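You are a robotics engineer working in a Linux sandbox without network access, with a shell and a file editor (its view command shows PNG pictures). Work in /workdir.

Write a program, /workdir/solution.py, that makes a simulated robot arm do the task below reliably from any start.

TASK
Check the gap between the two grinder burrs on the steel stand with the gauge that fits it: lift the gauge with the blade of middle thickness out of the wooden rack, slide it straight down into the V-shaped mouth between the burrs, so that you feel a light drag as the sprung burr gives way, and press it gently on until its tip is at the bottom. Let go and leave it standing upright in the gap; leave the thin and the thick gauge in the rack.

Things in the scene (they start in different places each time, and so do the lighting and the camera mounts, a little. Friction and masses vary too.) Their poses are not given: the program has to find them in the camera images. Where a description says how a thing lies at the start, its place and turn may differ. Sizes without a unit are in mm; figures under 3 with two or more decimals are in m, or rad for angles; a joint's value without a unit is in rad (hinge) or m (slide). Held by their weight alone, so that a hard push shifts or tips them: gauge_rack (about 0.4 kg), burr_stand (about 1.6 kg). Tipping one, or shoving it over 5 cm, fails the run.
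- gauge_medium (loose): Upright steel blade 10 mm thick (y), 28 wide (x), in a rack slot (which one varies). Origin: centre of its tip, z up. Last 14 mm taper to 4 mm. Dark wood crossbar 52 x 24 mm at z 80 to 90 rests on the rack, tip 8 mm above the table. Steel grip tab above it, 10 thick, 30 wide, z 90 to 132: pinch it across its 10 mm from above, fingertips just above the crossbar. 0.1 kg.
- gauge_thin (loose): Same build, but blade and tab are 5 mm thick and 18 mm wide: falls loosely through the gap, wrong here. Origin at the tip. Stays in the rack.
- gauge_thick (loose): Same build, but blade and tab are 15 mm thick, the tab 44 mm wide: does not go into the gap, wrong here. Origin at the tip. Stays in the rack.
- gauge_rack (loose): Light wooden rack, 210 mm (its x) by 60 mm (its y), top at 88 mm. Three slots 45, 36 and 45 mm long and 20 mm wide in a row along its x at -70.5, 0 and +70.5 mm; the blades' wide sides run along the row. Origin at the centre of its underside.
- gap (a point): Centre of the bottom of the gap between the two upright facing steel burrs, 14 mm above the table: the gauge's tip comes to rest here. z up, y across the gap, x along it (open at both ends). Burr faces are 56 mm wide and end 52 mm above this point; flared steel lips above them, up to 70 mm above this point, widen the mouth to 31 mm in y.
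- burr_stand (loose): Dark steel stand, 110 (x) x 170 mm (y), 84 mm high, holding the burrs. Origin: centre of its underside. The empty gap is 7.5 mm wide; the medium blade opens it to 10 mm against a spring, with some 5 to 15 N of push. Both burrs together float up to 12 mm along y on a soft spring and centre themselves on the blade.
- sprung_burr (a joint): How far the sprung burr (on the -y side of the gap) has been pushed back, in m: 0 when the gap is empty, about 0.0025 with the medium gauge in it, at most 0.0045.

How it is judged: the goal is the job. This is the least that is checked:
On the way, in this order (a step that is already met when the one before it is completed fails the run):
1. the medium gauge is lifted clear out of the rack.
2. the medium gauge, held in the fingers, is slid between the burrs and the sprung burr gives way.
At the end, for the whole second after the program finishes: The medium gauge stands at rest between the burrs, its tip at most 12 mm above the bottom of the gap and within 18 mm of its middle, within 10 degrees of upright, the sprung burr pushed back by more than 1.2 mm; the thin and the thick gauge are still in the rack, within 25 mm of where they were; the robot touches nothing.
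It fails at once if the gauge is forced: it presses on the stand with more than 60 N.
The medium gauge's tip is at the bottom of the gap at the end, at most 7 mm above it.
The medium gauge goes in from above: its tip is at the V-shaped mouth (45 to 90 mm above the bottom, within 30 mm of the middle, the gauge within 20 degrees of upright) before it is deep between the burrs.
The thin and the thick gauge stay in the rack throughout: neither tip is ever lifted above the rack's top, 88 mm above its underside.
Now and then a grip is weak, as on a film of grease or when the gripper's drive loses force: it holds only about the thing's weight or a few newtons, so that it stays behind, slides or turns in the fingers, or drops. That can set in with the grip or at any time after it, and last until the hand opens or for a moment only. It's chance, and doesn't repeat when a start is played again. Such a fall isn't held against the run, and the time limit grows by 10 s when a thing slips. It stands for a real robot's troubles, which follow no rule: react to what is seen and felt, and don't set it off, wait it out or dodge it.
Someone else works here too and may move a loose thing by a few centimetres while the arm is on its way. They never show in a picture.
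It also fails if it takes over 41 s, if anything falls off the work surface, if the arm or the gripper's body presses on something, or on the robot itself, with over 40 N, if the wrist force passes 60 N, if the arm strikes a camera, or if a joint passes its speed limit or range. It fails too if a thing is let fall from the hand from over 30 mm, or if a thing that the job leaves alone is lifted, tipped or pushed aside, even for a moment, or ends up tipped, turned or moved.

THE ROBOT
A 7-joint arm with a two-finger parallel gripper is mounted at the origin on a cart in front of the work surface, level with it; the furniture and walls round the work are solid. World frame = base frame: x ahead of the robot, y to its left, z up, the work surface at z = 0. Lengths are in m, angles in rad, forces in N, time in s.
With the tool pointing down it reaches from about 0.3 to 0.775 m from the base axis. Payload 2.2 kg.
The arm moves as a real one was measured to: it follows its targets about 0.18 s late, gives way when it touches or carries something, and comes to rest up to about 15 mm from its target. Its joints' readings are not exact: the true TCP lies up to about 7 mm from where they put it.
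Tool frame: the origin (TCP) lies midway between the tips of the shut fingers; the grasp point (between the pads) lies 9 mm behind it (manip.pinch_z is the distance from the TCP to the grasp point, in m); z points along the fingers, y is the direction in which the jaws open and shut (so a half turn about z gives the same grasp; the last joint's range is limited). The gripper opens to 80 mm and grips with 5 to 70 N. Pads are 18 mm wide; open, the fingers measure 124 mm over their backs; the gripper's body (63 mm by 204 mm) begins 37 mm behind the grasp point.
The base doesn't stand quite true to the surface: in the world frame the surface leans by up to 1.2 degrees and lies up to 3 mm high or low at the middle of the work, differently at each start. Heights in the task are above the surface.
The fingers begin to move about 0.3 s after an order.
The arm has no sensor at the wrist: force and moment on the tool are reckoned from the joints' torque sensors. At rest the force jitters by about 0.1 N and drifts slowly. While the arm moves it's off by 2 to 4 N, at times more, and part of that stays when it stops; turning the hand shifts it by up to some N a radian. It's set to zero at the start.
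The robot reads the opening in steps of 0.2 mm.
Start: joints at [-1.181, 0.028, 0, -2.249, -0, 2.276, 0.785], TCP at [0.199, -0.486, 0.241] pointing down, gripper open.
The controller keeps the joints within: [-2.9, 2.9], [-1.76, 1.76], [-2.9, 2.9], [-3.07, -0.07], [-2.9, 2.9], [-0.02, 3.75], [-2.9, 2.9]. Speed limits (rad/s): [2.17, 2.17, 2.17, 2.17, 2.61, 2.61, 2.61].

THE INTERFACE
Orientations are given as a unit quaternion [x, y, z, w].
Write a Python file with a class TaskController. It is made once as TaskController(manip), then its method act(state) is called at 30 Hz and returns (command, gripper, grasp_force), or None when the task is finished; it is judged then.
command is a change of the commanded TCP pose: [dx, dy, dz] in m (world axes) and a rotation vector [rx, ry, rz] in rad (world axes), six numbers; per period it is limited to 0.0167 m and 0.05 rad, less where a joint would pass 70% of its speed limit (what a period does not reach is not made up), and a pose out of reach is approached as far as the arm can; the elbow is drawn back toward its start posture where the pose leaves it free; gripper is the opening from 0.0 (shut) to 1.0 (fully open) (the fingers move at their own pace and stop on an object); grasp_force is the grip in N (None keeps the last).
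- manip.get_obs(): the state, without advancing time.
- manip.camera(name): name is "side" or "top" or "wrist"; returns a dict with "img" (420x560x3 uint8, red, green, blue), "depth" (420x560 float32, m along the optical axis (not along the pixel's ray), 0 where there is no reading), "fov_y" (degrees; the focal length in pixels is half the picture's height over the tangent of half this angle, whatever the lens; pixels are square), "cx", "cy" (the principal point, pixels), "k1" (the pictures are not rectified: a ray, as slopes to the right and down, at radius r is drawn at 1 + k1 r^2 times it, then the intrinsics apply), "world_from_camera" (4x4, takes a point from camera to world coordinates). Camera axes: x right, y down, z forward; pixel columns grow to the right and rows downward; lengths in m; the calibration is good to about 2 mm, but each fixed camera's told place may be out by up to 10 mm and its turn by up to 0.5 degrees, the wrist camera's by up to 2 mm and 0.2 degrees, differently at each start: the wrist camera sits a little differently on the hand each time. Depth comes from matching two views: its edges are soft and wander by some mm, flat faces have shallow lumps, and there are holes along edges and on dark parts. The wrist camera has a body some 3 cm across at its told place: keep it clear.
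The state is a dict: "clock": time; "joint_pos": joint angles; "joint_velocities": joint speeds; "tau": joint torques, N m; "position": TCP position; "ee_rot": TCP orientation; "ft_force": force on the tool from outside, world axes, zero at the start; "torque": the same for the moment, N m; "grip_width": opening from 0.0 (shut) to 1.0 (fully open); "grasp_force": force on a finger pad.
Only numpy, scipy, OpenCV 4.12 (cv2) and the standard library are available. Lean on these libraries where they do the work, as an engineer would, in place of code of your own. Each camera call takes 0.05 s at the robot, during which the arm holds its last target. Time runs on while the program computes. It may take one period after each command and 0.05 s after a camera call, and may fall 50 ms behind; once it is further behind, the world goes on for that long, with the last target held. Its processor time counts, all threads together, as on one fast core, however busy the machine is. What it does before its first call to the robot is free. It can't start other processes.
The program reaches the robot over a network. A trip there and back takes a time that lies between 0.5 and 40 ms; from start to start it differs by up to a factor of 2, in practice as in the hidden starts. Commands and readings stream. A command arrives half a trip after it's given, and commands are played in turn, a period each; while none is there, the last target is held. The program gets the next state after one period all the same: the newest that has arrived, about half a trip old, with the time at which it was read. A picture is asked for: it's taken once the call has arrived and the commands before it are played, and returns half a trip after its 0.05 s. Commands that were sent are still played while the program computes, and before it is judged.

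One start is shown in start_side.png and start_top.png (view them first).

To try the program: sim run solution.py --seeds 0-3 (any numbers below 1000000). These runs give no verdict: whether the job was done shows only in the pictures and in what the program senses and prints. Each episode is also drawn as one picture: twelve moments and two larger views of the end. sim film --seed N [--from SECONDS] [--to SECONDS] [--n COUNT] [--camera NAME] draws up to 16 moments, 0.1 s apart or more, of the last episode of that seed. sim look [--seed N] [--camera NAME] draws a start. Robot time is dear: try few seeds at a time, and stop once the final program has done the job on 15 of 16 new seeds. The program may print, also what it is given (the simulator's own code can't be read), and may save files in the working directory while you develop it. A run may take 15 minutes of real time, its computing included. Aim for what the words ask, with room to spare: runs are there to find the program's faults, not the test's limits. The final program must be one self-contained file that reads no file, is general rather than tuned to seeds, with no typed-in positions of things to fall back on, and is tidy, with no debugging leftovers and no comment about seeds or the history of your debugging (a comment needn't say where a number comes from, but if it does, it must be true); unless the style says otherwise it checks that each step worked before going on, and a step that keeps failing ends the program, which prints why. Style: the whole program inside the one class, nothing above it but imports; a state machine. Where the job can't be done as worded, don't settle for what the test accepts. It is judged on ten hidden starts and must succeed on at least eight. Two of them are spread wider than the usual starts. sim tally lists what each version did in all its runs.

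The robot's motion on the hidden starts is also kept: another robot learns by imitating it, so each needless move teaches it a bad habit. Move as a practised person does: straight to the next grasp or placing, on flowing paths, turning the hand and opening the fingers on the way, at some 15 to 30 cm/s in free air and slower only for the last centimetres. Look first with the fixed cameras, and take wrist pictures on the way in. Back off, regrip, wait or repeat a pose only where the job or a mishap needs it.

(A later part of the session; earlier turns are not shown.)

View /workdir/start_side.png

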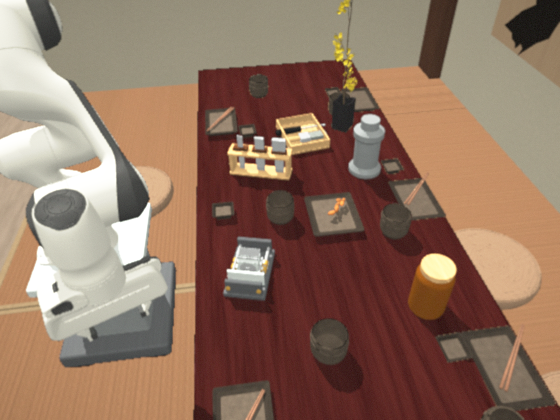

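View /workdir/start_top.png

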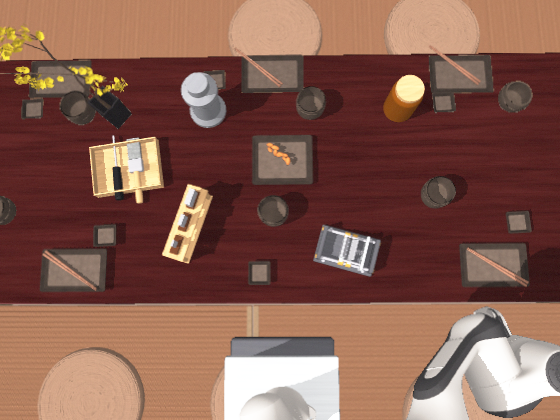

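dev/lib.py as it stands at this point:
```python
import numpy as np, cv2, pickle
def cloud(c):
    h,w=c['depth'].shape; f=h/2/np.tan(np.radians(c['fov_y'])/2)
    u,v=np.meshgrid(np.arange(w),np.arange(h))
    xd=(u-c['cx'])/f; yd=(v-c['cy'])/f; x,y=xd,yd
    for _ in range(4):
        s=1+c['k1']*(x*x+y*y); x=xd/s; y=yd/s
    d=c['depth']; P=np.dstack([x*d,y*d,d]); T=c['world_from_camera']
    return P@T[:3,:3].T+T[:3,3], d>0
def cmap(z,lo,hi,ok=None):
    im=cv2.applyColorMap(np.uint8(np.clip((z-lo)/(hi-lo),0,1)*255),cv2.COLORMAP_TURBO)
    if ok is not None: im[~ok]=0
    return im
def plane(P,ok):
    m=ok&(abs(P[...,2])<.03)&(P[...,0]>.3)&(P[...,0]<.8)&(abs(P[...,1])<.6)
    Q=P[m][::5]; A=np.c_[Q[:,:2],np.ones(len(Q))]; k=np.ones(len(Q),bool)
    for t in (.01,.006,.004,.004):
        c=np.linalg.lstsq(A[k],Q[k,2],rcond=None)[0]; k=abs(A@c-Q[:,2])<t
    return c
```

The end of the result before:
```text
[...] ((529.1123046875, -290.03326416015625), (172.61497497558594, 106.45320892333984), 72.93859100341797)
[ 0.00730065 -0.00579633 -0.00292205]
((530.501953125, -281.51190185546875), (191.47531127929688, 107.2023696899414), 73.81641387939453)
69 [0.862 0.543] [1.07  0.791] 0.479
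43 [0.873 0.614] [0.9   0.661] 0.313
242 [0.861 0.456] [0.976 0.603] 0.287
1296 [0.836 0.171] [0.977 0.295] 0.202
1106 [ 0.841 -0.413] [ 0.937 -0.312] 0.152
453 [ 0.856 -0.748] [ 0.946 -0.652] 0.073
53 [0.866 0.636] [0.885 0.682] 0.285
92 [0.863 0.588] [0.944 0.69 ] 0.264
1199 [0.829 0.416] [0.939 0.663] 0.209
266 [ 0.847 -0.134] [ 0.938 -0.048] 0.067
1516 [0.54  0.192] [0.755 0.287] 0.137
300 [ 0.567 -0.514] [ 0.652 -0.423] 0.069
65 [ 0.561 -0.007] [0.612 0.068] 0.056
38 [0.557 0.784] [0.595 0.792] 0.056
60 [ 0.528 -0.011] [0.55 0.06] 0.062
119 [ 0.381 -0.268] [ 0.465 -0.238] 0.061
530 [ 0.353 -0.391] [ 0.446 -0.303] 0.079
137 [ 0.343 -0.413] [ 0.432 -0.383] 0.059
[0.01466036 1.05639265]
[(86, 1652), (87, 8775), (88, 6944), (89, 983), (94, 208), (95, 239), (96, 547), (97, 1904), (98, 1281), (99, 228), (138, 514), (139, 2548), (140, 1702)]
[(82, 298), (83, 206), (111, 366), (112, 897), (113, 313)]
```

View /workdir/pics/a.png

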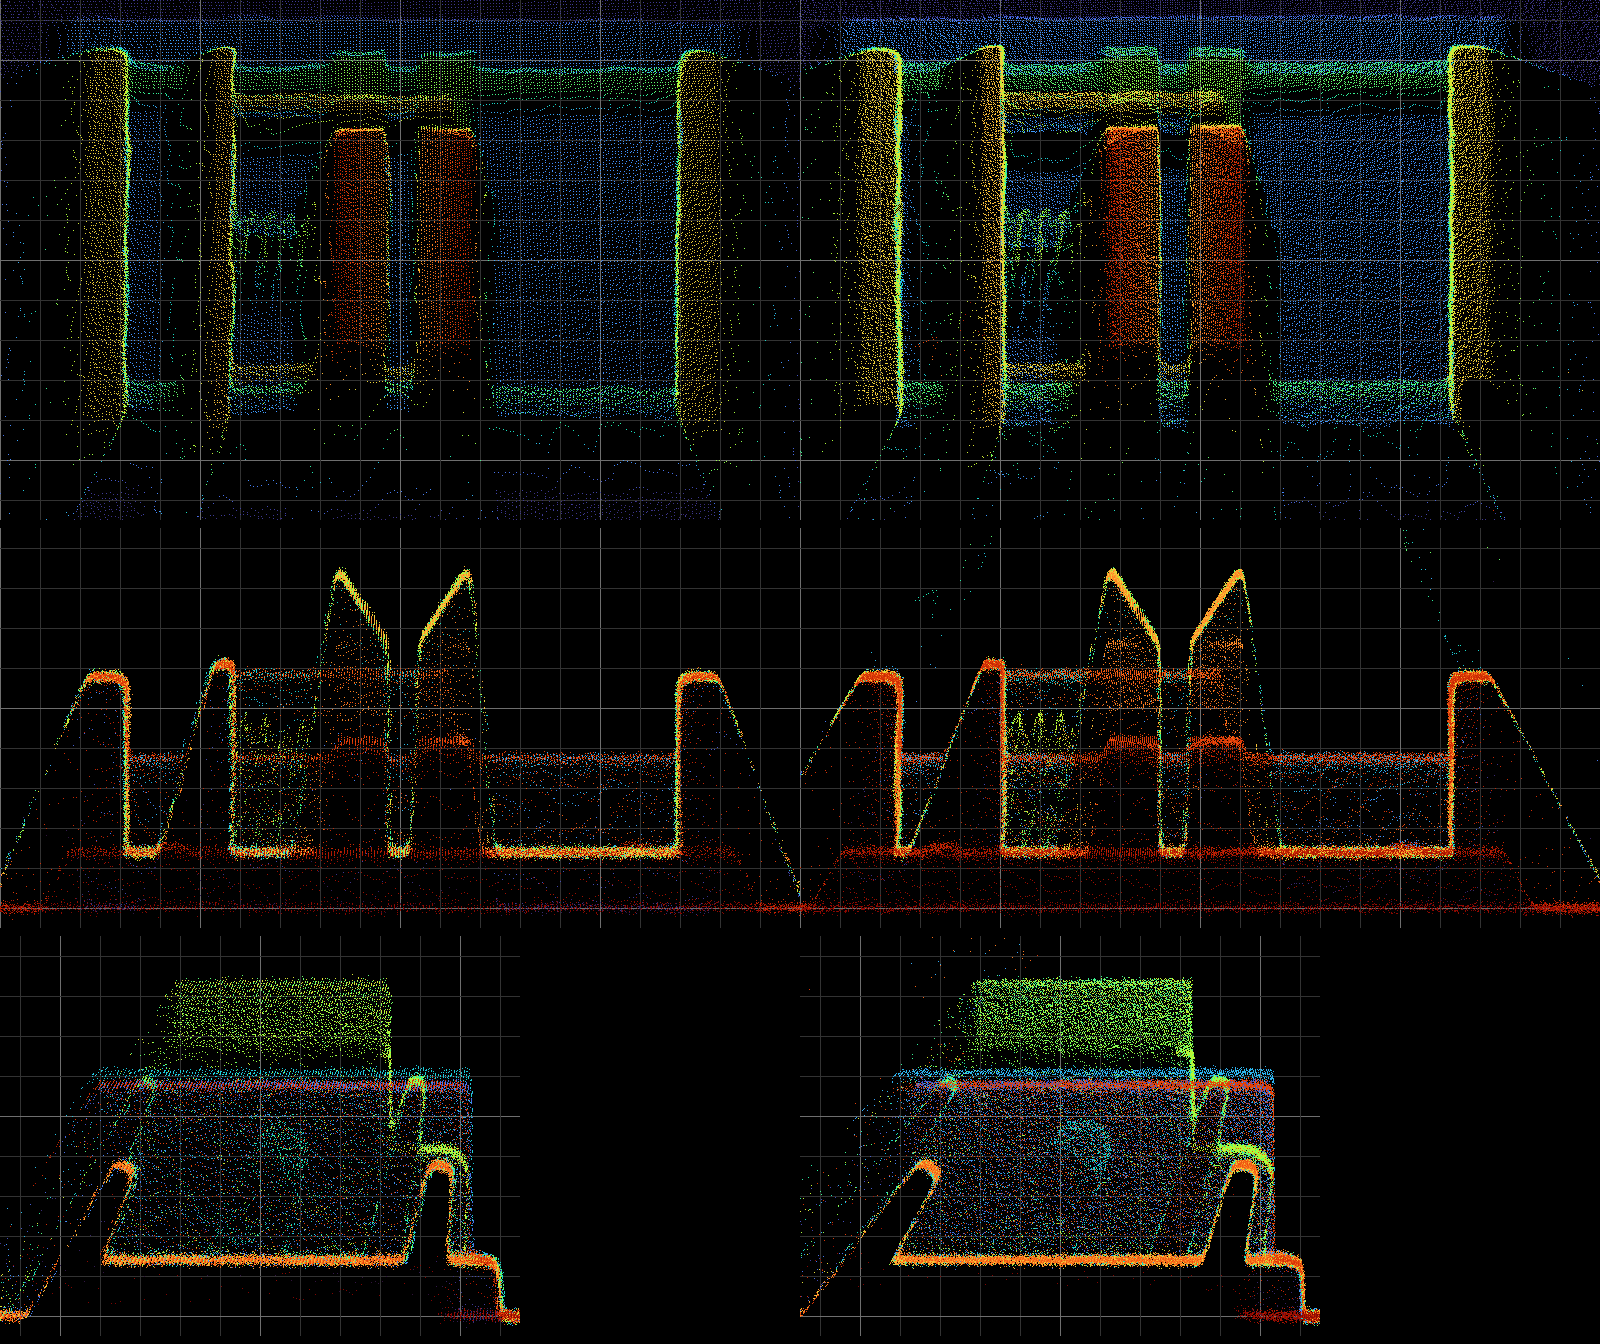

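```bash
cd /workdir; cat > solution.py <<'E'
from collections import deque
from types import SimpleNamespace

import cv2
import numpy as np
from scipy.optimize import least_squares
from scipy.spatial.transform import Rotation


class TaskController:
    """Takes the medium gauge out of the rack and seats it between the burrs.

    A state machine: each state is a generator that yields once per control period and
    returns the name of the next state.

        survey -> reach -> grip -> lift -> carry -> press -> release -> inspect
        after a slip:  set_back / let_go -> search -> reach

    Poses are 4x4 matrices. The hand's course is kept as [x, y, z, yaw, pitch, roll].
    """

    # Shapes are unions of boxes, mirrored in x and y. Rows: x0, x1, y0, y1, z0, z1 in mm.
    GAUGE = np.array([[-14, 14, -3, 3, 0, 10], [-14, 14, -5, 5, 10, 80],
                      [-26, 26, -12, 12, 80, 90], [-15, 15, -5, 5, 90, 132]]) / 1000
    RACK = np.array([[-105, 105, -30, 30, 0, 88]]) / 1000
    STAND = np.array([[-55, 55, -85, 85, 0, 14], [-48, 48, 69, 81, 14, 58], [36, 44, -69, 69, 30, 38],
                      [-28, 28, 4, 17, 14, 68], [-28, 28, 7, 17, 68, 73],
                      [-28, 28, 10, 17, 73, 78], [-28, 28, 13.5, 18, 78, 83]]) / 1000
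    SLOTS = (-0.0705, 0.0, 0.0705)
    RACK_TOP, GAP_BOTTOM, LIP_TOP = 0.088, 0.014, 0.084
    TIP_IN_RACK, CROSSBAR_TOP, TAB_TOP = 0.008, 0.090, 0.132
    WORK_AREA = np.array([[0.22, -0.62], [0.90, 0.62]])
    CELL = 0.004

    # Modified Denavit-Hartenberg table of the arm (a, d, alpha), and flange to TCP.
    LINKS = np.array([[0, 0.333, 0], [0, 0, -np.pi / 2], [0, 0.316, np.pi / 2], [0.0825, 0, np.pi / 2],
                      [-0.0825, 0.384, -np.pi / 2], [0, 0, np.pi / 2], [0.088, 0.107, np.pi / 2]])
    HAND_LENGTH = 0.1034
    JOINT_RANGE = np.array([[-2.9, -1.76, -2.9, -3.07, -2.9, -0.02, -2.9],
                            [2.9, 1.76, 2.9, -0.07, 2.9, 3.75, 2.9]])
    FULL_OPENING = 0.080

    PERIOD = 1 / 30
    LAG = 0.24              # s from a command to the reading that shows it
    SPEED, ACCELERATION = 0.28, 0.7
    TURN_SPEED, TURN_ACCELERATION = 1.1, 3.0
    CARRY_HEIGHT = 0.135    # of the gauge's tip
    GRIP_FORCE = 45.0
    FINGER_ROOM = 0.017     # between each open finger and the tab
    MAX_PUSH = 28.0
    MAX_GRASPS = 5

    def __init__(self, manip):
        cv2.setNumThreads(1)
        self.manip = manip
        self.rays = {}
        self.obs = None
        self.opening = self.FULL_OPENING
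        self.in_contact = False
        self.grasps = 0
        self.state = "survey"
        self.step = self.survey()

    def act(self, state):
        self.sense(state)
        while True:
            try:
                next(self.step)
                return self.command(), self.opening / self.FULL_OPENING, self.GRIP_FORCE
            except StopIteration as end:
                self.state = end.value
                if self.state is None:
                    return None
                self.step = getattr(self, self.state)()

    def give_up(self, why):
        print(f"Stopped in state '{self.state}': {why}.")

    # ------------------------------------------------------------------ states

    def survey(self):
        """Find the rack, the medium gauge and the stand with the overhead camera."""
        self.mount = np.linalg.inv(self.tool) @ self.manip.camera("wrist")["world_from_camera"]
        for _ in range(3):
            self.scene = self.look("top")
            rack = self.locate(self.scene, self.RACK)
            self.stand = self.locate(self.scene, self.STAND)
            if rack is not None and self.stand is not None:
                self.gauge = self.medium_in_rack(self.scene, rack)
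                if self.choose_grasp(self.scene):
                    return "reach"
            yield
        return self.give_up("rack and stand not found, or the gauge is out of reach")

    def reach(self):
        """Fly to the gauge and lower the fingers round its tab, looking on the way in."""
        self.grasps += 1
        if self.grasps > self.MAX_GRASPS:
            return self.give_up("the gauge was lost too many times")
        self.opening = self.tab_size + 2 * self.FINGER_ROOM
        seen, deadline = False, self.clock + 9
        while self.clock < deadline:
            goal = self.gauge @ self.grasp
            off = goal[:3, 3] - self.tool[:3, 3]
            if np.hypot(*off[:2]) < 0.16 and (off[2] < -0.045 or not seen) and self.picture_due():
                found = self.find_standing_gauge(self.look("wrist"))
                if found is not None:
                    self.gauge, seen = found, True
            if seen and np.hypot(*off[:2]) < 0.003 and abs(off[2]) < 0.008:
                return "grip"
            self.swoop(goal, entry=0.05, cruise=0.14, may_enter=seen)
            yield
        return self.give_up("could not bring the fingers round the tab")

    def grip(self):
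        """Close on the tab; its measured size confirms that this is the medium gauge."""
        self.opening = 0.0
        deadline = self.clock + 1.5
        while self.clock < deadline and self.obs["grasp_force"] < 0.5 * self.GRIP_FORCE:
            self.steer(self.course_of(self.gauge @ self.grasp), 0.05)
            yield
        if not self.holding():
            return "let_go"
        self.held = np.linalg.inv(self.grasp)
        return "lift"

    def lift(self):
        """Draw the gauge straight up, watching that it comes along."""
        goal = self.course.copy()
        goal[2] += self.CARRY_HEIGHT
        clear = self.course[2] + self.RACK_TOP + 0.004
        start = self.tool[2, 3]
        while self.course[2] < clear:
            if not self.holding():
                return "let_go"
            if self.tool[2, 3] > start + 0.008 and self.picture_due():
                self.track_held_gauge(self.look("wrist"))
            self.steer(goal, 0.18)
            yield
        return "carry"

    def carry(self):
        """Bring the tip into the mouth, measuring both stand and gauge on the way in."""
        seen, deadline = False, self.clock + 9
        while self.clock < deadline:
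            if not self.holding():
                return "let_go"
            tip = self.tip_in_stand()
            if np.hypot(*tip[:2]) < 0.16 and (tip[2] > self.LIP_TOP + 0.008 or not seen) and self.picture_due():
                view = self.look("wrist")
                self.track_held_gauge(view)
                found = self.locate(view, self.STAND, near=self.stand)
                if found is not None:
                    self.stand, seen = found, True
            if seen and np.hypot(*tip[:2]) < 0.008 and tip[2] < self.LIP_TOP:
                return "press"
            self.swoop(self.seated_tool_pose(), entry=0.085, cruise=self.CARRY_HEIGHT - self.GAP_BOTTOM,
                       may_enter=seen)
            yield
        return self.give_up("could not bring the tip into the mouth")

    def press(self):
        """Slide down through the drag of the burrs until the tip is felt on the bottom."""
        self.in_contact = True
        free_force = np.median([obs["ft_force"][2] for obs in self.recent])
        goal = self.course_of(self.seated_tool_pose())
        goal[2] -= 0.06
        deadline = self.clock + 5
        while self.clock < deadline:
            if not self.holding():
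                return "let_go"
            push = self.obs["ft_force"][2] - free_force
            height = self.tip_in_stand()[2] - self.GAP_BOTTOM
            stalled = self.recent[-5]["position"][2] - self.obs["position"][2] < 0.0006
            if push > self.MAX_PUSH or (stalled and height < 0.003):
                break
            self.steer(goal, np.interp(height, [0.005, 0.03], [0.03, 0.06]))
            yield
        return "release"

    def release(self):
        """Take the push off and open the fingers."""
        self.gauge = self.tool @ self.held
        self.opening = self.tab_size + 2 * self.FINGER_ROOM
        goal = self.course.copy()
        goal[2] = self.tool[2, 3]
        deadline = self.clock + 1.5
        while self.width < self.tab_size + 0.008:
            if self.clock > deadline:
                return self.give_up("the fingers do not open")
            self.steer(goal, 0.1)
            yield
        self.in_contact = False
        return "inspect"

    def inspect(self):
        """Rise clear of the tab and check that the gauge stands on the bottom of the gap."""
        goal = self.course.copy()
        goal[2] += 0.075
        while self.tool[2, 3] < goal[2] - 0.015:
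            self.steer(goal, 0.18)
            yield
        view = self.look("wrist")
        stand = self.locate(view, self.STAND, near=self.stand)
        gauge = self.find_standing_gauge(view)
        print(np.round(np.linalg.inv(stand) @ gauge, 4))
        return None

    def let_go(self):
        yield
        return self.give_up("lost")

    # ------------------------------------------------------------------ senses

    def sense(self, obs):
        self.tool = self.pose(Rotation.from_quat(obs["ee_rot"]), obs["position"])
        self.width = obs["grip_width"] * self.FULL_OPENING
        if self.obs is None:
            self.clock = self.next_picture = obs["clock"]
            self.home_joints = np.array(obs["joint_pos"])
            self.course = self.course_of(self.tool)
            self.sent = self.course.copy()
            self.rate, self.trim = np.zeros(6), np.zeros(6)
            self.trail = deque([(self.clock, *self.course)], maxlen=15)
            self.recent = deque([obs] * 8, maxlen=8)
        self.elapsed = np.clip(obs["clock"] - self.clock, self.PERIOD, 3 * self.PERIOD)
        self.obs, self.clock = obs, obs["clock"]
        self.recent.append(obs)
        trail = np.array(self.trail)
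        due = [np.interp(self.clock - self.LAG, trail[:, 0], column) for column in trail.T[1:]]
        self.error = self.course_of(self.tool) - due
        self.error[3] = self.wrap(self.error[3])

    def holding(self):
        return abs(self.width - self.tab_size) < 0.002

    def tip_in_stand(self):
        return (np.linalg.inv(self.stand) @ self.tool @ self.held)[:3, 3]

    def seated_tool_pose(self):
        return self.stand @ self.shift(z=self.GAP_BOTTOM) @ np.linalg.inv(self.held)

    # ------------------------------------------------------------------ motion

    def swoop(self, goal, entry, cruise, may_enter):
        """Fly to a pose along a curve that ends straight down.

        The hand keeps `cruise` above the goal while far off, and `entry` until it is lined up.
        """
        target = self.course_of(goal)
        off = target - self.course - self.error
        miss = max(np.hypot(*off[:2]), 0.06 * np.linalg.norm(off[3:]))
        height = np.interp(miss, [0.004, 0.009, 0.05, 0.2], [0, entry, (entry + cruise) / 2, cruise])
        above = self.course[2] - target[2]
        target[2] += height if may_enter else max(height, entry + 0.02)
        self.steer(target, np.interp(above, [entry - 0.02, entry + 0.04], [0.07, 0.15]))

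    def steer(self, target, vertical_speed):
        """Advance the course toward a target with bounded speed and acceleration."""
        groups = ((slice(0, 2), self.SPEED, self.ACCELERATION),
                  (slice(2, 3), vertical_speed, self.ACCELERATION),
                  (slice(3, 6), self.TURN_SPEED, self.TURN_ACCELERATION))
        for _ in range(round(self.elapsed / self.PERIOD)):
            off = target - self.course
            travel_time = np.hypot(*off[:2]) / self.SPEED
            for axes, top_speed, acceleration in groups:
                distance = np.linalg.norm(off[axes]) + 1e-9
                speed = min(top_speed, np.sqrt(acceleration * distance), 9 * distance)
                if axes.start == 3:
                    speed = min(speed, distance / max(0.7 * travel_time, 1e-3))
                change = off[axes] / distance * speed - self.rate[axes]
                self.rate[axes] += self.limit(change, acceleration * self.PERIOD)
            self.course += self.rate * self.PERIOD

    def command(self):
        """The step toward the course, plus a trim that takes out the arm's standing error."""
        self.trail.append((self.clock, *self.course))
        if not self.in_contact:
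            speeds = np.abs(self.course - self.trail[max(len(self.trail) - 9, 0)][1:]) / (8 * self.PERIOD)
            speeds[:2] = np.hypot(*speeds[:2])
            speeds[3:] = speeds[0] + 0.1 * np.linalg.norm(speeds[3:])
            self.trim -= 2.0 * self.PERIOD * self.error / (1 + (speeds / 0.04) ** 2)
            self.trim = np.r_[self.limit(self.trim[:3], 0.03), self.limit(self.trim[3:], 0.06)]
        step = self.course + self.trim - self.sent
        if 0 <= self.next_picture - self.clock < 2 * self.PERIOD:
            step += self.rate * self.PERIOD     # run ahead, as the target is held during a picture
        step = np.r_[self.limit(step[:3], 0.016), self.limit(step[3:], 0.045)]
        before = Rotation.from_euler("ZYX", self.sent[3:])
        self.sent += step
        return np.r_[step[:3], (Rotation.from_euler("ZYX", self.sent[3:]) * before.inv()).as_rotvec()]

    def course_of(self, tool):
        """A tool pose as position and angles, its yaw on the turn that the last joint can make."""
        yaw, pitch, roll = Rotation.from_matrix(tool[:3, :3] * [1, -1, -1]).as_euler("ZYX")
        middle = np.arctan2(tool[1, 3], tool[0, 3]) + np.pi / 4
        return np.r_[tool[:3, 3], middle + self.wrap(yaw - middle), pitch, roll]

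    # ------------------------------------------------------------------ grasp choice

    def choose_grasp(self, view):
        self.tab_size = 0.010
        self.grasp = self.pose(Rotation.from_euler("x", np.pi), [0, 0, self.CROSSBAR_TOP + 0.004])
        return True

    # ------------------------------------------------------------------ vision

    def picture_due(self):
        return self.clock >= self.next_picture

    def look(self, name):
        """Take a picture and return its points, their heights and the table's pose."""
        shot = self.manip.camera(name)
        self.next_picture = self.clock + 0.33
        depth, camera = shot["depth"], shot["world_from_camera"]
        stride = 2 if name == "wrist" else 1
        if name not in self.rays:
            rows, columns = depth.shape
            focal = rows / 2 / np.tan(np.radians(shot["fov_y"]) / 2)
            matrix = np.array([[focal, 0, shot["cx"]], [0, focal, shot["cy"]], [0, 0, 1]])
            pixels = np.dstack(np.meshgrid(np.arange(0., columns, stride), np.arange(0., rows, stride)))
            slopes = cv2.undistortPoints(pixels.reshape(-1, 1, 2), matrix, np.array([shot["k1"], 0, 0, 0]))
            self.rays[name] = cv2.convertPointsToHomogeneous(slopes).reshape(*pixels.shape[:2], 3)
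        kernel = np.ones((3, 3), np.uint8)
        spread = cv2.dilate(depth, kernel) - cv2.erode(np.where(depth > 0, depth, np.float32(9)), kernel)
        sound = ((depth > 0) & (spread < 0.04 * depth))[::stride, ::stride]
        points = self.moved(camera, self.rays[name][sound] * depth[::stride, ::stride][sound, None])
        points = points[(points[:, 2] > -0.03) & np.all((points[:, :2] > self.WORK_AREA[0])
                                                        & (points[:, :2] < self.WORK_AREA[1]), axis=1)]
        plane = self.fit_table(points[::17])
        return SimpleNamespace(points=points, plane=plane, tool=camera @ np.linalg.inv(self.mount),
                               heights=points[:, 2] - points[:, :2] @ plane[:2] - plane[2])

    @staticmethod
    def fit_table(points):
        """Coefficients of z = a x + b y + c for the work surface."""
        points = points[points[:, 2] < 0.025]
        terms = np.c_[points[:, :2], np.ones(len(points))]
        plane = np.array([0, 0, np.median(points[:, 2]) if len(points) else 0])
        for band in (0.01, 0.006, 0.004, 0.003, 0.003):
            on = np.abs(terms @ plane - points[:, 2]) < band
            if on.sum() > 50:
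                plane = np.linalg.lstsq(terms[on], points[on, 2], rcond=None)[0]
        return plane

    def on_table(self, view, xy, yaw):
        """The pose of a thing that stands on the table."""
        a, b, c = view.plane
        return self.pose(Rotation.from_rotvec([b, -a, 0]) * Rotation.from_euler("z", yaw),
                         [*xy, a * xy[0] + b * xy[1] + c])

    def height_map(self, xy, heights, corner, size):
        """Greatest height in each cell of a grid; rows run along y and columns along x."""
        cells = np.floor((xy - corner) / self.CELL).astype(int)
        inside = np.all((cells >= 0) & (cells < size), axis=1)
        grid = np.zeros(size[::-1], np.float32)
        np.maximum.at(grid, (cells[inside, 1], cells[inside, 0]), heights[inside].astype(np.float32))
        return grid

    def locate(self, view, shape, near=None):
        """Find a thing on the table by its height map, anywhere or near a former pose."""
        half = np.ceil(shape[:, [1, 3]].max(axis=0) / self.CELL).astype(int) + 3
        x, y = np.meshgrid(*[np.abs(np.arange(-n, n) + 0.5) * self.CELL for n in half])
        template = np.max([box[5] * ((x > box[0]) & (x < box[1]) & (y > box[2]) & (y < box[3]))
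                           for box in shape + np.array([-1, 1, -1, 1, 0, 0]) * 0.001], axis=0).astype(np.float32)
        if near is None:
            centre, cells, yaws = self.WORK_AREA.mean(axis=0), 156, np.radians(np.arange(-90, 90, 6))
        else:
            centre, cells = near[:2, 3], 46
            yaws = np.arctan2(near[1, 0], near[0, 0]) + np.radians(np.arange(-25, 26, 5))
        low = (view.heights > 0.005) & (view.heights < shape[:, 5].max() + 0.06 * (near is None) + 0.004)
        grid = self.height_map(view.points[low, :2], np.minimum(view.heights[low], shape[:, 5].max()),
                               centre - cells * self.CELL, np.array([2 * cells, 2 * cells]))
        grid = cv2.morphologyEx(grid, cv2.MORPH_CLOSE, np.ones((2, 2), np.uint8)) if False else grid
        matches = []
        for yaw in yaws:
            turn = cv2.getRotationMatrix2D((cells - 0.5, cells - 0.5), np.degrees(yaw), 1)
            costs = cv2.matchTemplate(cv2.warpAffine(grid, turn, grid.shape), template, cv2.TM_SQDIFF)
            cost, _, corner, _ = cv2.minMaxLoc(costs)
            offset = Rotation.from_euler("z", yaw).apply([*(corner + half - cells) * self.CELL, 0])
            matches.append((cost / np.sum(template ** 2), yaw, centre + offset[:2]))
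        cost, yaw, xy = min(matches, key=lambda match: match[0])
        guess = self.on_table(view, xy, yaw)
        pose, share = self.fit(self.points_near(view.points[view.heights > 0.005], shape, guess, 0.008),
                               shape, guess, free=[0, 1, 5])
        self.dbg = (cost, share)
        return pose if cost < 0.5 else None

    def medium_in_rack(self, view, rack):
        """The pose of the gauge whose tab is second in size."""
        tabs = self.moved(np.linalg.inv(rack), view.points[view.heights > self.RACK_TOP + 0.022])
        sizes = [np.sum(np.all(np.abs(tabs - [x, 0, 0.13]) < [0.035, 0.02, 0.025], axis=1)) for x in self.SLOTS]
        self.dbg = sizes
        return rack @ self.shift(x=self.SLOTS[np.argsort(sizes)[1]], z=self.TIP_IN_RACK)

    def find_standing_gauge(self, view):
        """Find the upright medium gauge near its last pose, by the size of its tab's top."""
        points = view.points[self.off_hand(view)]
        local = self.moved(np.linalg.inv(self.gauge), points)
        top = (np.abs(local[:, 2] - self.TAB_TOP) < 0.02) & (np.abs(local[:, :2]).max(axis=1) < 0.2)
        cells = ((local[top, :2] + 0.2) / self.CELL).astype(int)
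        mask = np.zeros((100, 100), np.uint8)
        mask[cells[:, 0], cells[:, 1]] = 1
        count, labels = cv2.connectedComponents(mask)
        for label in range(1, count):
            tab = local[top][labels[cells[:, 0], cells[:, 1]] == label]
            level = np.percentile(tab[:, 2], 90)
            (x, y), sides, angle = cv2.minAreaRect(np.float32(tab[tab[:, 2] > level - 0.008, :2] * 1000))
            self.dbg2 = getattr(self, 'dbg2', []) + [np.round(sides, 1)]
            if 25 < max(sides) < 36 and 7 < min(sides) < 12.8:
                yaw = self.wrap(2 * np.radians(angle + 90 * (sides[1] > sides[0]))) / 2
                guess = self.gauge @ self.pose(Rotation.from_euler("z", yaw), [x / 1000, y / 1000, level - self.TAB_TOP])
                guess[:3, :3] = self.on_table(view, guess[:2, 3], np.arctan2(guess[1, 0], guess[0, 0]))[:3, :3]
                upper = self.GAUGE[2:] + [[0, 0, 0, 0, 0.004, 0], [0] * 6]
                pose, share = self.fit(self.points_near(points, upper, guess, 0.003), self.GAUGE, guess, [0, 1, 2, 5])
                self.dbg = share
                return pose
        return None

    def track_held_gauge(self, view):
        """Measure how the gauge sits in the fingers."""
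        points = self.moved(np.linalg.inv(view.tool), view.points[self.off_hand(view) & (view.heights > self.RACK_TOP + 0.004)])
        points = self.points_near(points, self.GAUGE, self.held, 0.006)
        pose, share = self.fit(points, self.GAUGE, self.held, range(6))
        self.dbg = share
        self.held = pose

    def off_hand(self, view):
        """Which points of a wrist picture are not on the fingers."""
        local = self.moved(np.linalg.inv(view.tool), view.points)
        return ~((np.abs(local[:, 0]) < 0.015) & (local[:, 2] < 0.003) & (np.abs(local[:, 1]) > self.width / 2 - 0.004)
                 & (np.abs(local[:, 1]) < 0.07))

    def points_near(self, points, shape, pose, margin, most=400):
        """An even sample of the points within a margin of a posed shape."""
        local = self.moved(np.linalg.inv(pose), points)
        close = np.flatnonzero(np.all(np.abs(local) < shape[:, 1::2].max(axis=0) + margin, axis=1))
        close = close[::len(close) // (4 * most) + 1]
        close = close[self.distance(shape, local[close]) < margin]
        return points[close[::len(close) // most + 1]]

    def fit(self, points, shape, guess, free):
        """Refine a pose so that the shape's surface meets the points; also the share that it meets."""
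        if len(points) < 30:
            return guess, 0.0
        middle = self.shift(z=shape[:, 5].max() / 2)
        local = self.moved(np.linalg.inv(guess @ middle), points)

        def nudge(values):
            twist = np.zeros(6)
            twist[list(free)] = values
            return self.pose(Rotation.from_rotvec(twist[3:] / 50), twist[:3] / 1000)

        def misfit(values):
            distances = self.distance(shape, self.moved(middle @ np.linalg.inv(nudge(values)), local))
            return np.r_[distances * 1000, 0.1 * values]

        best = least_squares(misfit, np.zeros(len(free)), loss="cauchy", ftol=1e-3, max_nfev=15)
        return guess @ middle @ nudge(best.x) @ np.linalg.inv(middle), np.mean(np.abs(best.fun) < 2)

    # ------------------------------------------------------------------ geometry

    @staticmethod
    def distance(shape, points):
        """Signed distance from points to a shape."""
        folded = np.c_[np.abs(points[:, :2]), points[:, 2]].T[:, None]
        beyond = np.maximum(shape.T[0::2, :, None] - folded, folded - shape.T[1::2, :, None])
        return (np.linalg.norm(np.maximum(beyond, 0), axis=0) + np.minimum(beyond.max(axis=0), 0)).min(axis=0)

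    @staticmethod
    def pose(rotation, position):
        matrix = np.eye(4)
        matrix[:3, :3], matrix[:3, 3] = rotation.as_matrix(), position
        return matrix

    @staticmethod
    def shift(x=0.0, y=0.0, z=0.0):
        matrix = np.eye(4)
        matrix[:3, 3] = x, y, z
        return matrix

    @staticmethod
    def moved(pose, points):
        return points @ pose[:3, :3].T + pose[:3, 3]

    @staticmethod
    def limit(vector, length):
        return vector * min(1.0, length / (np.linalg.norm(vector) + 1e-12))

    @staticmethod
    def wrap(angle):
        return (angle + np.pi) % (2 * np.pi) - np.pi
E
cat > dev/off1.py <<'E'
import sys,time; sys.path[:0]=['dev','.']
from lib import *
from solution import TaskController as TC
np.set_printoptions(precision=1,suppress=True,linewidth=200)
class M:
    pinch_z=.0088
    def camera(s,n): return s.d[n]
def show(T): return None if T is None else np.r_[T[:3,3]*1000,np.degrees(np.arctan2(T[1,0],T[0,0]))]
for s in range(12):
    m=M(); m.d=pickle.load(open(f'data/s{s}.pkl','rb')); c=TC(m); c.sense(m.d['st']); c.mount=np.eye(4)
    t=time.process_time(); v=c.look('top'); t1=time.process_time()
    r=c.locate(v,c.RACK); a=c.dbg; st=c.locate(v,c.STAND); b=c.dbg; g=c.medium_in_rack(v,r)
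    print(s,show(r),np.round(a,2).tolist(),show(st),np.round(b,2).tolist(),c.dbg,round(t1-t,3),round(time.process_time()-t1,3))
log,pics=pickle.load(open('data/explore.pkl','rb'))
m=M(); m.d=pickle.load(open(f'data/s0.pkl','rb')); c=TC(m); c.sense(pics[0][2]); c.mount=np.linalg.inv(c.tool)@pics[0][1]['world_from_camera']
v=c.look('top'); g0=c.medium_in_rack(v,c.locate(v,c.RACK)); s0=c.locate(v,c.STAND); c.choose_grasp(v)
for n,p,a,b in pics:
    m.d['wrist']=p; c.sense(a); t=time.process_time(); v=c.look('wrist'); t1=time.process_time()
    if a['position'][1]<-.1: r=c.locate(v,c.STAND,near=s0@c.shift(.03,-.03)); print(n,'stand',show(r),np.round(c.dbg,2).tolist(),end=' ')
    if n in('lift','held230','held195','in'):
        c.held=np.linalg.inv(c.grasp)@c.shift(z=-.003); c.track_held_gauge(v); print(n,'held',c.course_of(np.linalg.inv(c.held))*[1e3,1e3,1e3,57,57,57],round(c.dbg,2),end=' ')
    elif a['position'][1]>-.1 or n=='done':
        c.gauge=g0 if n!='done' else s0@c.shift(z=.014); c.dbg2=[]; print(n,'gauge',show(c.find_standing_gauge(v)),c.dbg,c.dbg2,end=' ')
    print(round(t1-t,3),round(time.process_time()-t1,3))
E
OMP_NUM_THREADS=1 python3 dev/off1.py
```

```text
0 [529.7 175.1   5.5  12. ] [0.13, 0.44] [ 538.3 -280.5    0.1  -15.8] [0.28, 0.51] [np.int64(24), np.int64(63), np.int64(116)] 0.043 0.114
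1 [566.2 238.7  -2.8 -14.7] [0.12, 0.45] [427.6 -28.2  -2.   15.3] [0.24, 0.51] [np.int64(32), np.int64(148), np.int64(74)] 0.04 0.107
2 [650.2 241.6  10.4 -11.4] [0.16, 0.43] [ 406.6 -327.5   -0.4  -15.1] [0.29, 0.53] [np.int64(67), np.int64(45), np.int64(135)] 0.036 0.108
3 [459.5 161.8  -3.9   5.3] [0.12, 0.41] [ 498.4 -257.3   -3.3    3.8] [0.3, 0.46] [np.int64(121), np.int64(32), np.int64(75)] 0.036 0.108
4 [444.3 213.6  -5.  -10.1] [0.13, 0.49] [ 480.1 -198.4   -4.7  -17.1] [0.25, 0.48] [np.int64(70), np.int64(127), np.int64(25)] 0.036 0.109
5 [546.3 299.9  -1.  -23. ] [0.15, 0.4] [ 590.7 -291.2  -11.1   -8.1] [0.27, 0.52] [np.int64(81), np.int64(151), np.int64(31)] 0.032 0.107
6 [481.4 232.5   6.5   9.4] [0.12, 0.49] [ 531.  -325.4    6.5   -3.9] [0.32, 0.57] [np.int64(66), np.int64(116), np.int64(27)] 0.031 0.109
7 [523.9 258.4   6.9  -1.4] [0.15, 0.46] [ 412.7 -234.9   -3.1  -10.1] [0.28, 0.5] [np.int64(83), np.int64(36), np.int64(120)] 0.034 0.103
8 [496.4  92.7   4.9 -29.8] [0.09, 0.45] [ 472.6 -180.2    5.1   10.7] [0.28, 0.54] [np.int64(135), np.int64(67), np.int64(20)] 0.035 0.106
9 [657.8 170.5  -0.1  -6. ] [0.13, 0.49] [ 582.6 -235.2    3.8    8.3] [0.3, 0.52] [np.int64(32), np.int64(75), np.int64(113)] 0.038 0.107
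10 [483.  302.2   5.   24. ] [0.11, 0.46] [ 512.7 -292.    -4.2  -12.3] [0.29, 0.48] [np.int64(120), np.int64(33), np.int64(68)] 0.041 0.106
11 [494.1 228.8  -5.4 -11.5] [0.11, 0.46] [ 405.8 -136.    -3.   -17.2] [0.24, 0.5] [np.int64(28), np.int64(76), np.int64(130)] 0.039 0.11
stand250 stand [ 533.6 -292.6    2.9  -16.2] [0.26, 0.92] 0.01 0.014
stand190 stand [ 533.7 -291.1    2.8  -16.6] [0.24, 0.94] 0.006 0.015
stand120 stand [ 537.  -290.     2.7  -16.2] [0.24, 0.91] 0.006 0.01
moving stand [ 533.7 -292.1    3.   -16.6] [0.25, 0.94] 0.005 0.013
moving gauge [526.9 166.7  13.3  10.6] 1.0 [array([ 5.6, 16.9]), array([ 9.6, 27.6])] 0.005 0.01
moving gauge [528.5 167.9  14.5  11.1] 0.9971590909090909 [array([ 3.7, 16.2]), array([ 9.2, 29.6])] 0.005 0.011
rack250 gauge [528.8 169.   15.4  12.3] 0.9962546816479401 [array([ 1.6, 16. ]), array([28.7,  7.6])] 0.005 0.012
rack190 gauge [527.7 170.4  15.3  11.1] 1.0 [array([16.8,  3.2]), array([ 8.4, 28.8])] 0.005 0.01
rack155 gauge [527.  171.5  15.2  11.3] 1.0 [array([2.3, 3.3]), array([ 8.4, 29.7])] 0.005 0.011
rack105 gauge None 1.0 [array([3.2, 8.8]), array([15.5, 43.5])] 0.005 0.004
grasp gauge None 1.0 [array([1.6, 3.5]), array([15.6, 43.3])] 0.005 0.004
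lift held [ 0.1 -4.6 93.7  0.1 -7.5  0.7] 0.83 0.005 0.015
held230 stand [ 533.7 -291.9    3.1  -16.3] [0.28, 0.94] held230 held [ 0.1 -4.6 93.5 -0.6 -8.3  1.1] 0.83 0.005 0.031
held195 stand [ 533.4 -291.3    3.   -16.3] [0.3, 0.96] held195 held [-0.1 -4.6 93.8 -0.3 -7.5  0.9] 0.84 0.005 0.03
in stand [ 533.7 -289.2    2.6  -16.2] [0.46, 0.89] in held [ 0.2 -5.  94.6  2.3 -4.3  0.1] 0.94 0.005 0.024
done stand [ 533.6 -291.4    2.9  -16.5] [0.33, 0.93] done gauge [ 529.2 -289.    25.3  -17.9] 0.9973958333333334 [array([ 8.1, 30.5])] 0.005 0.025
```

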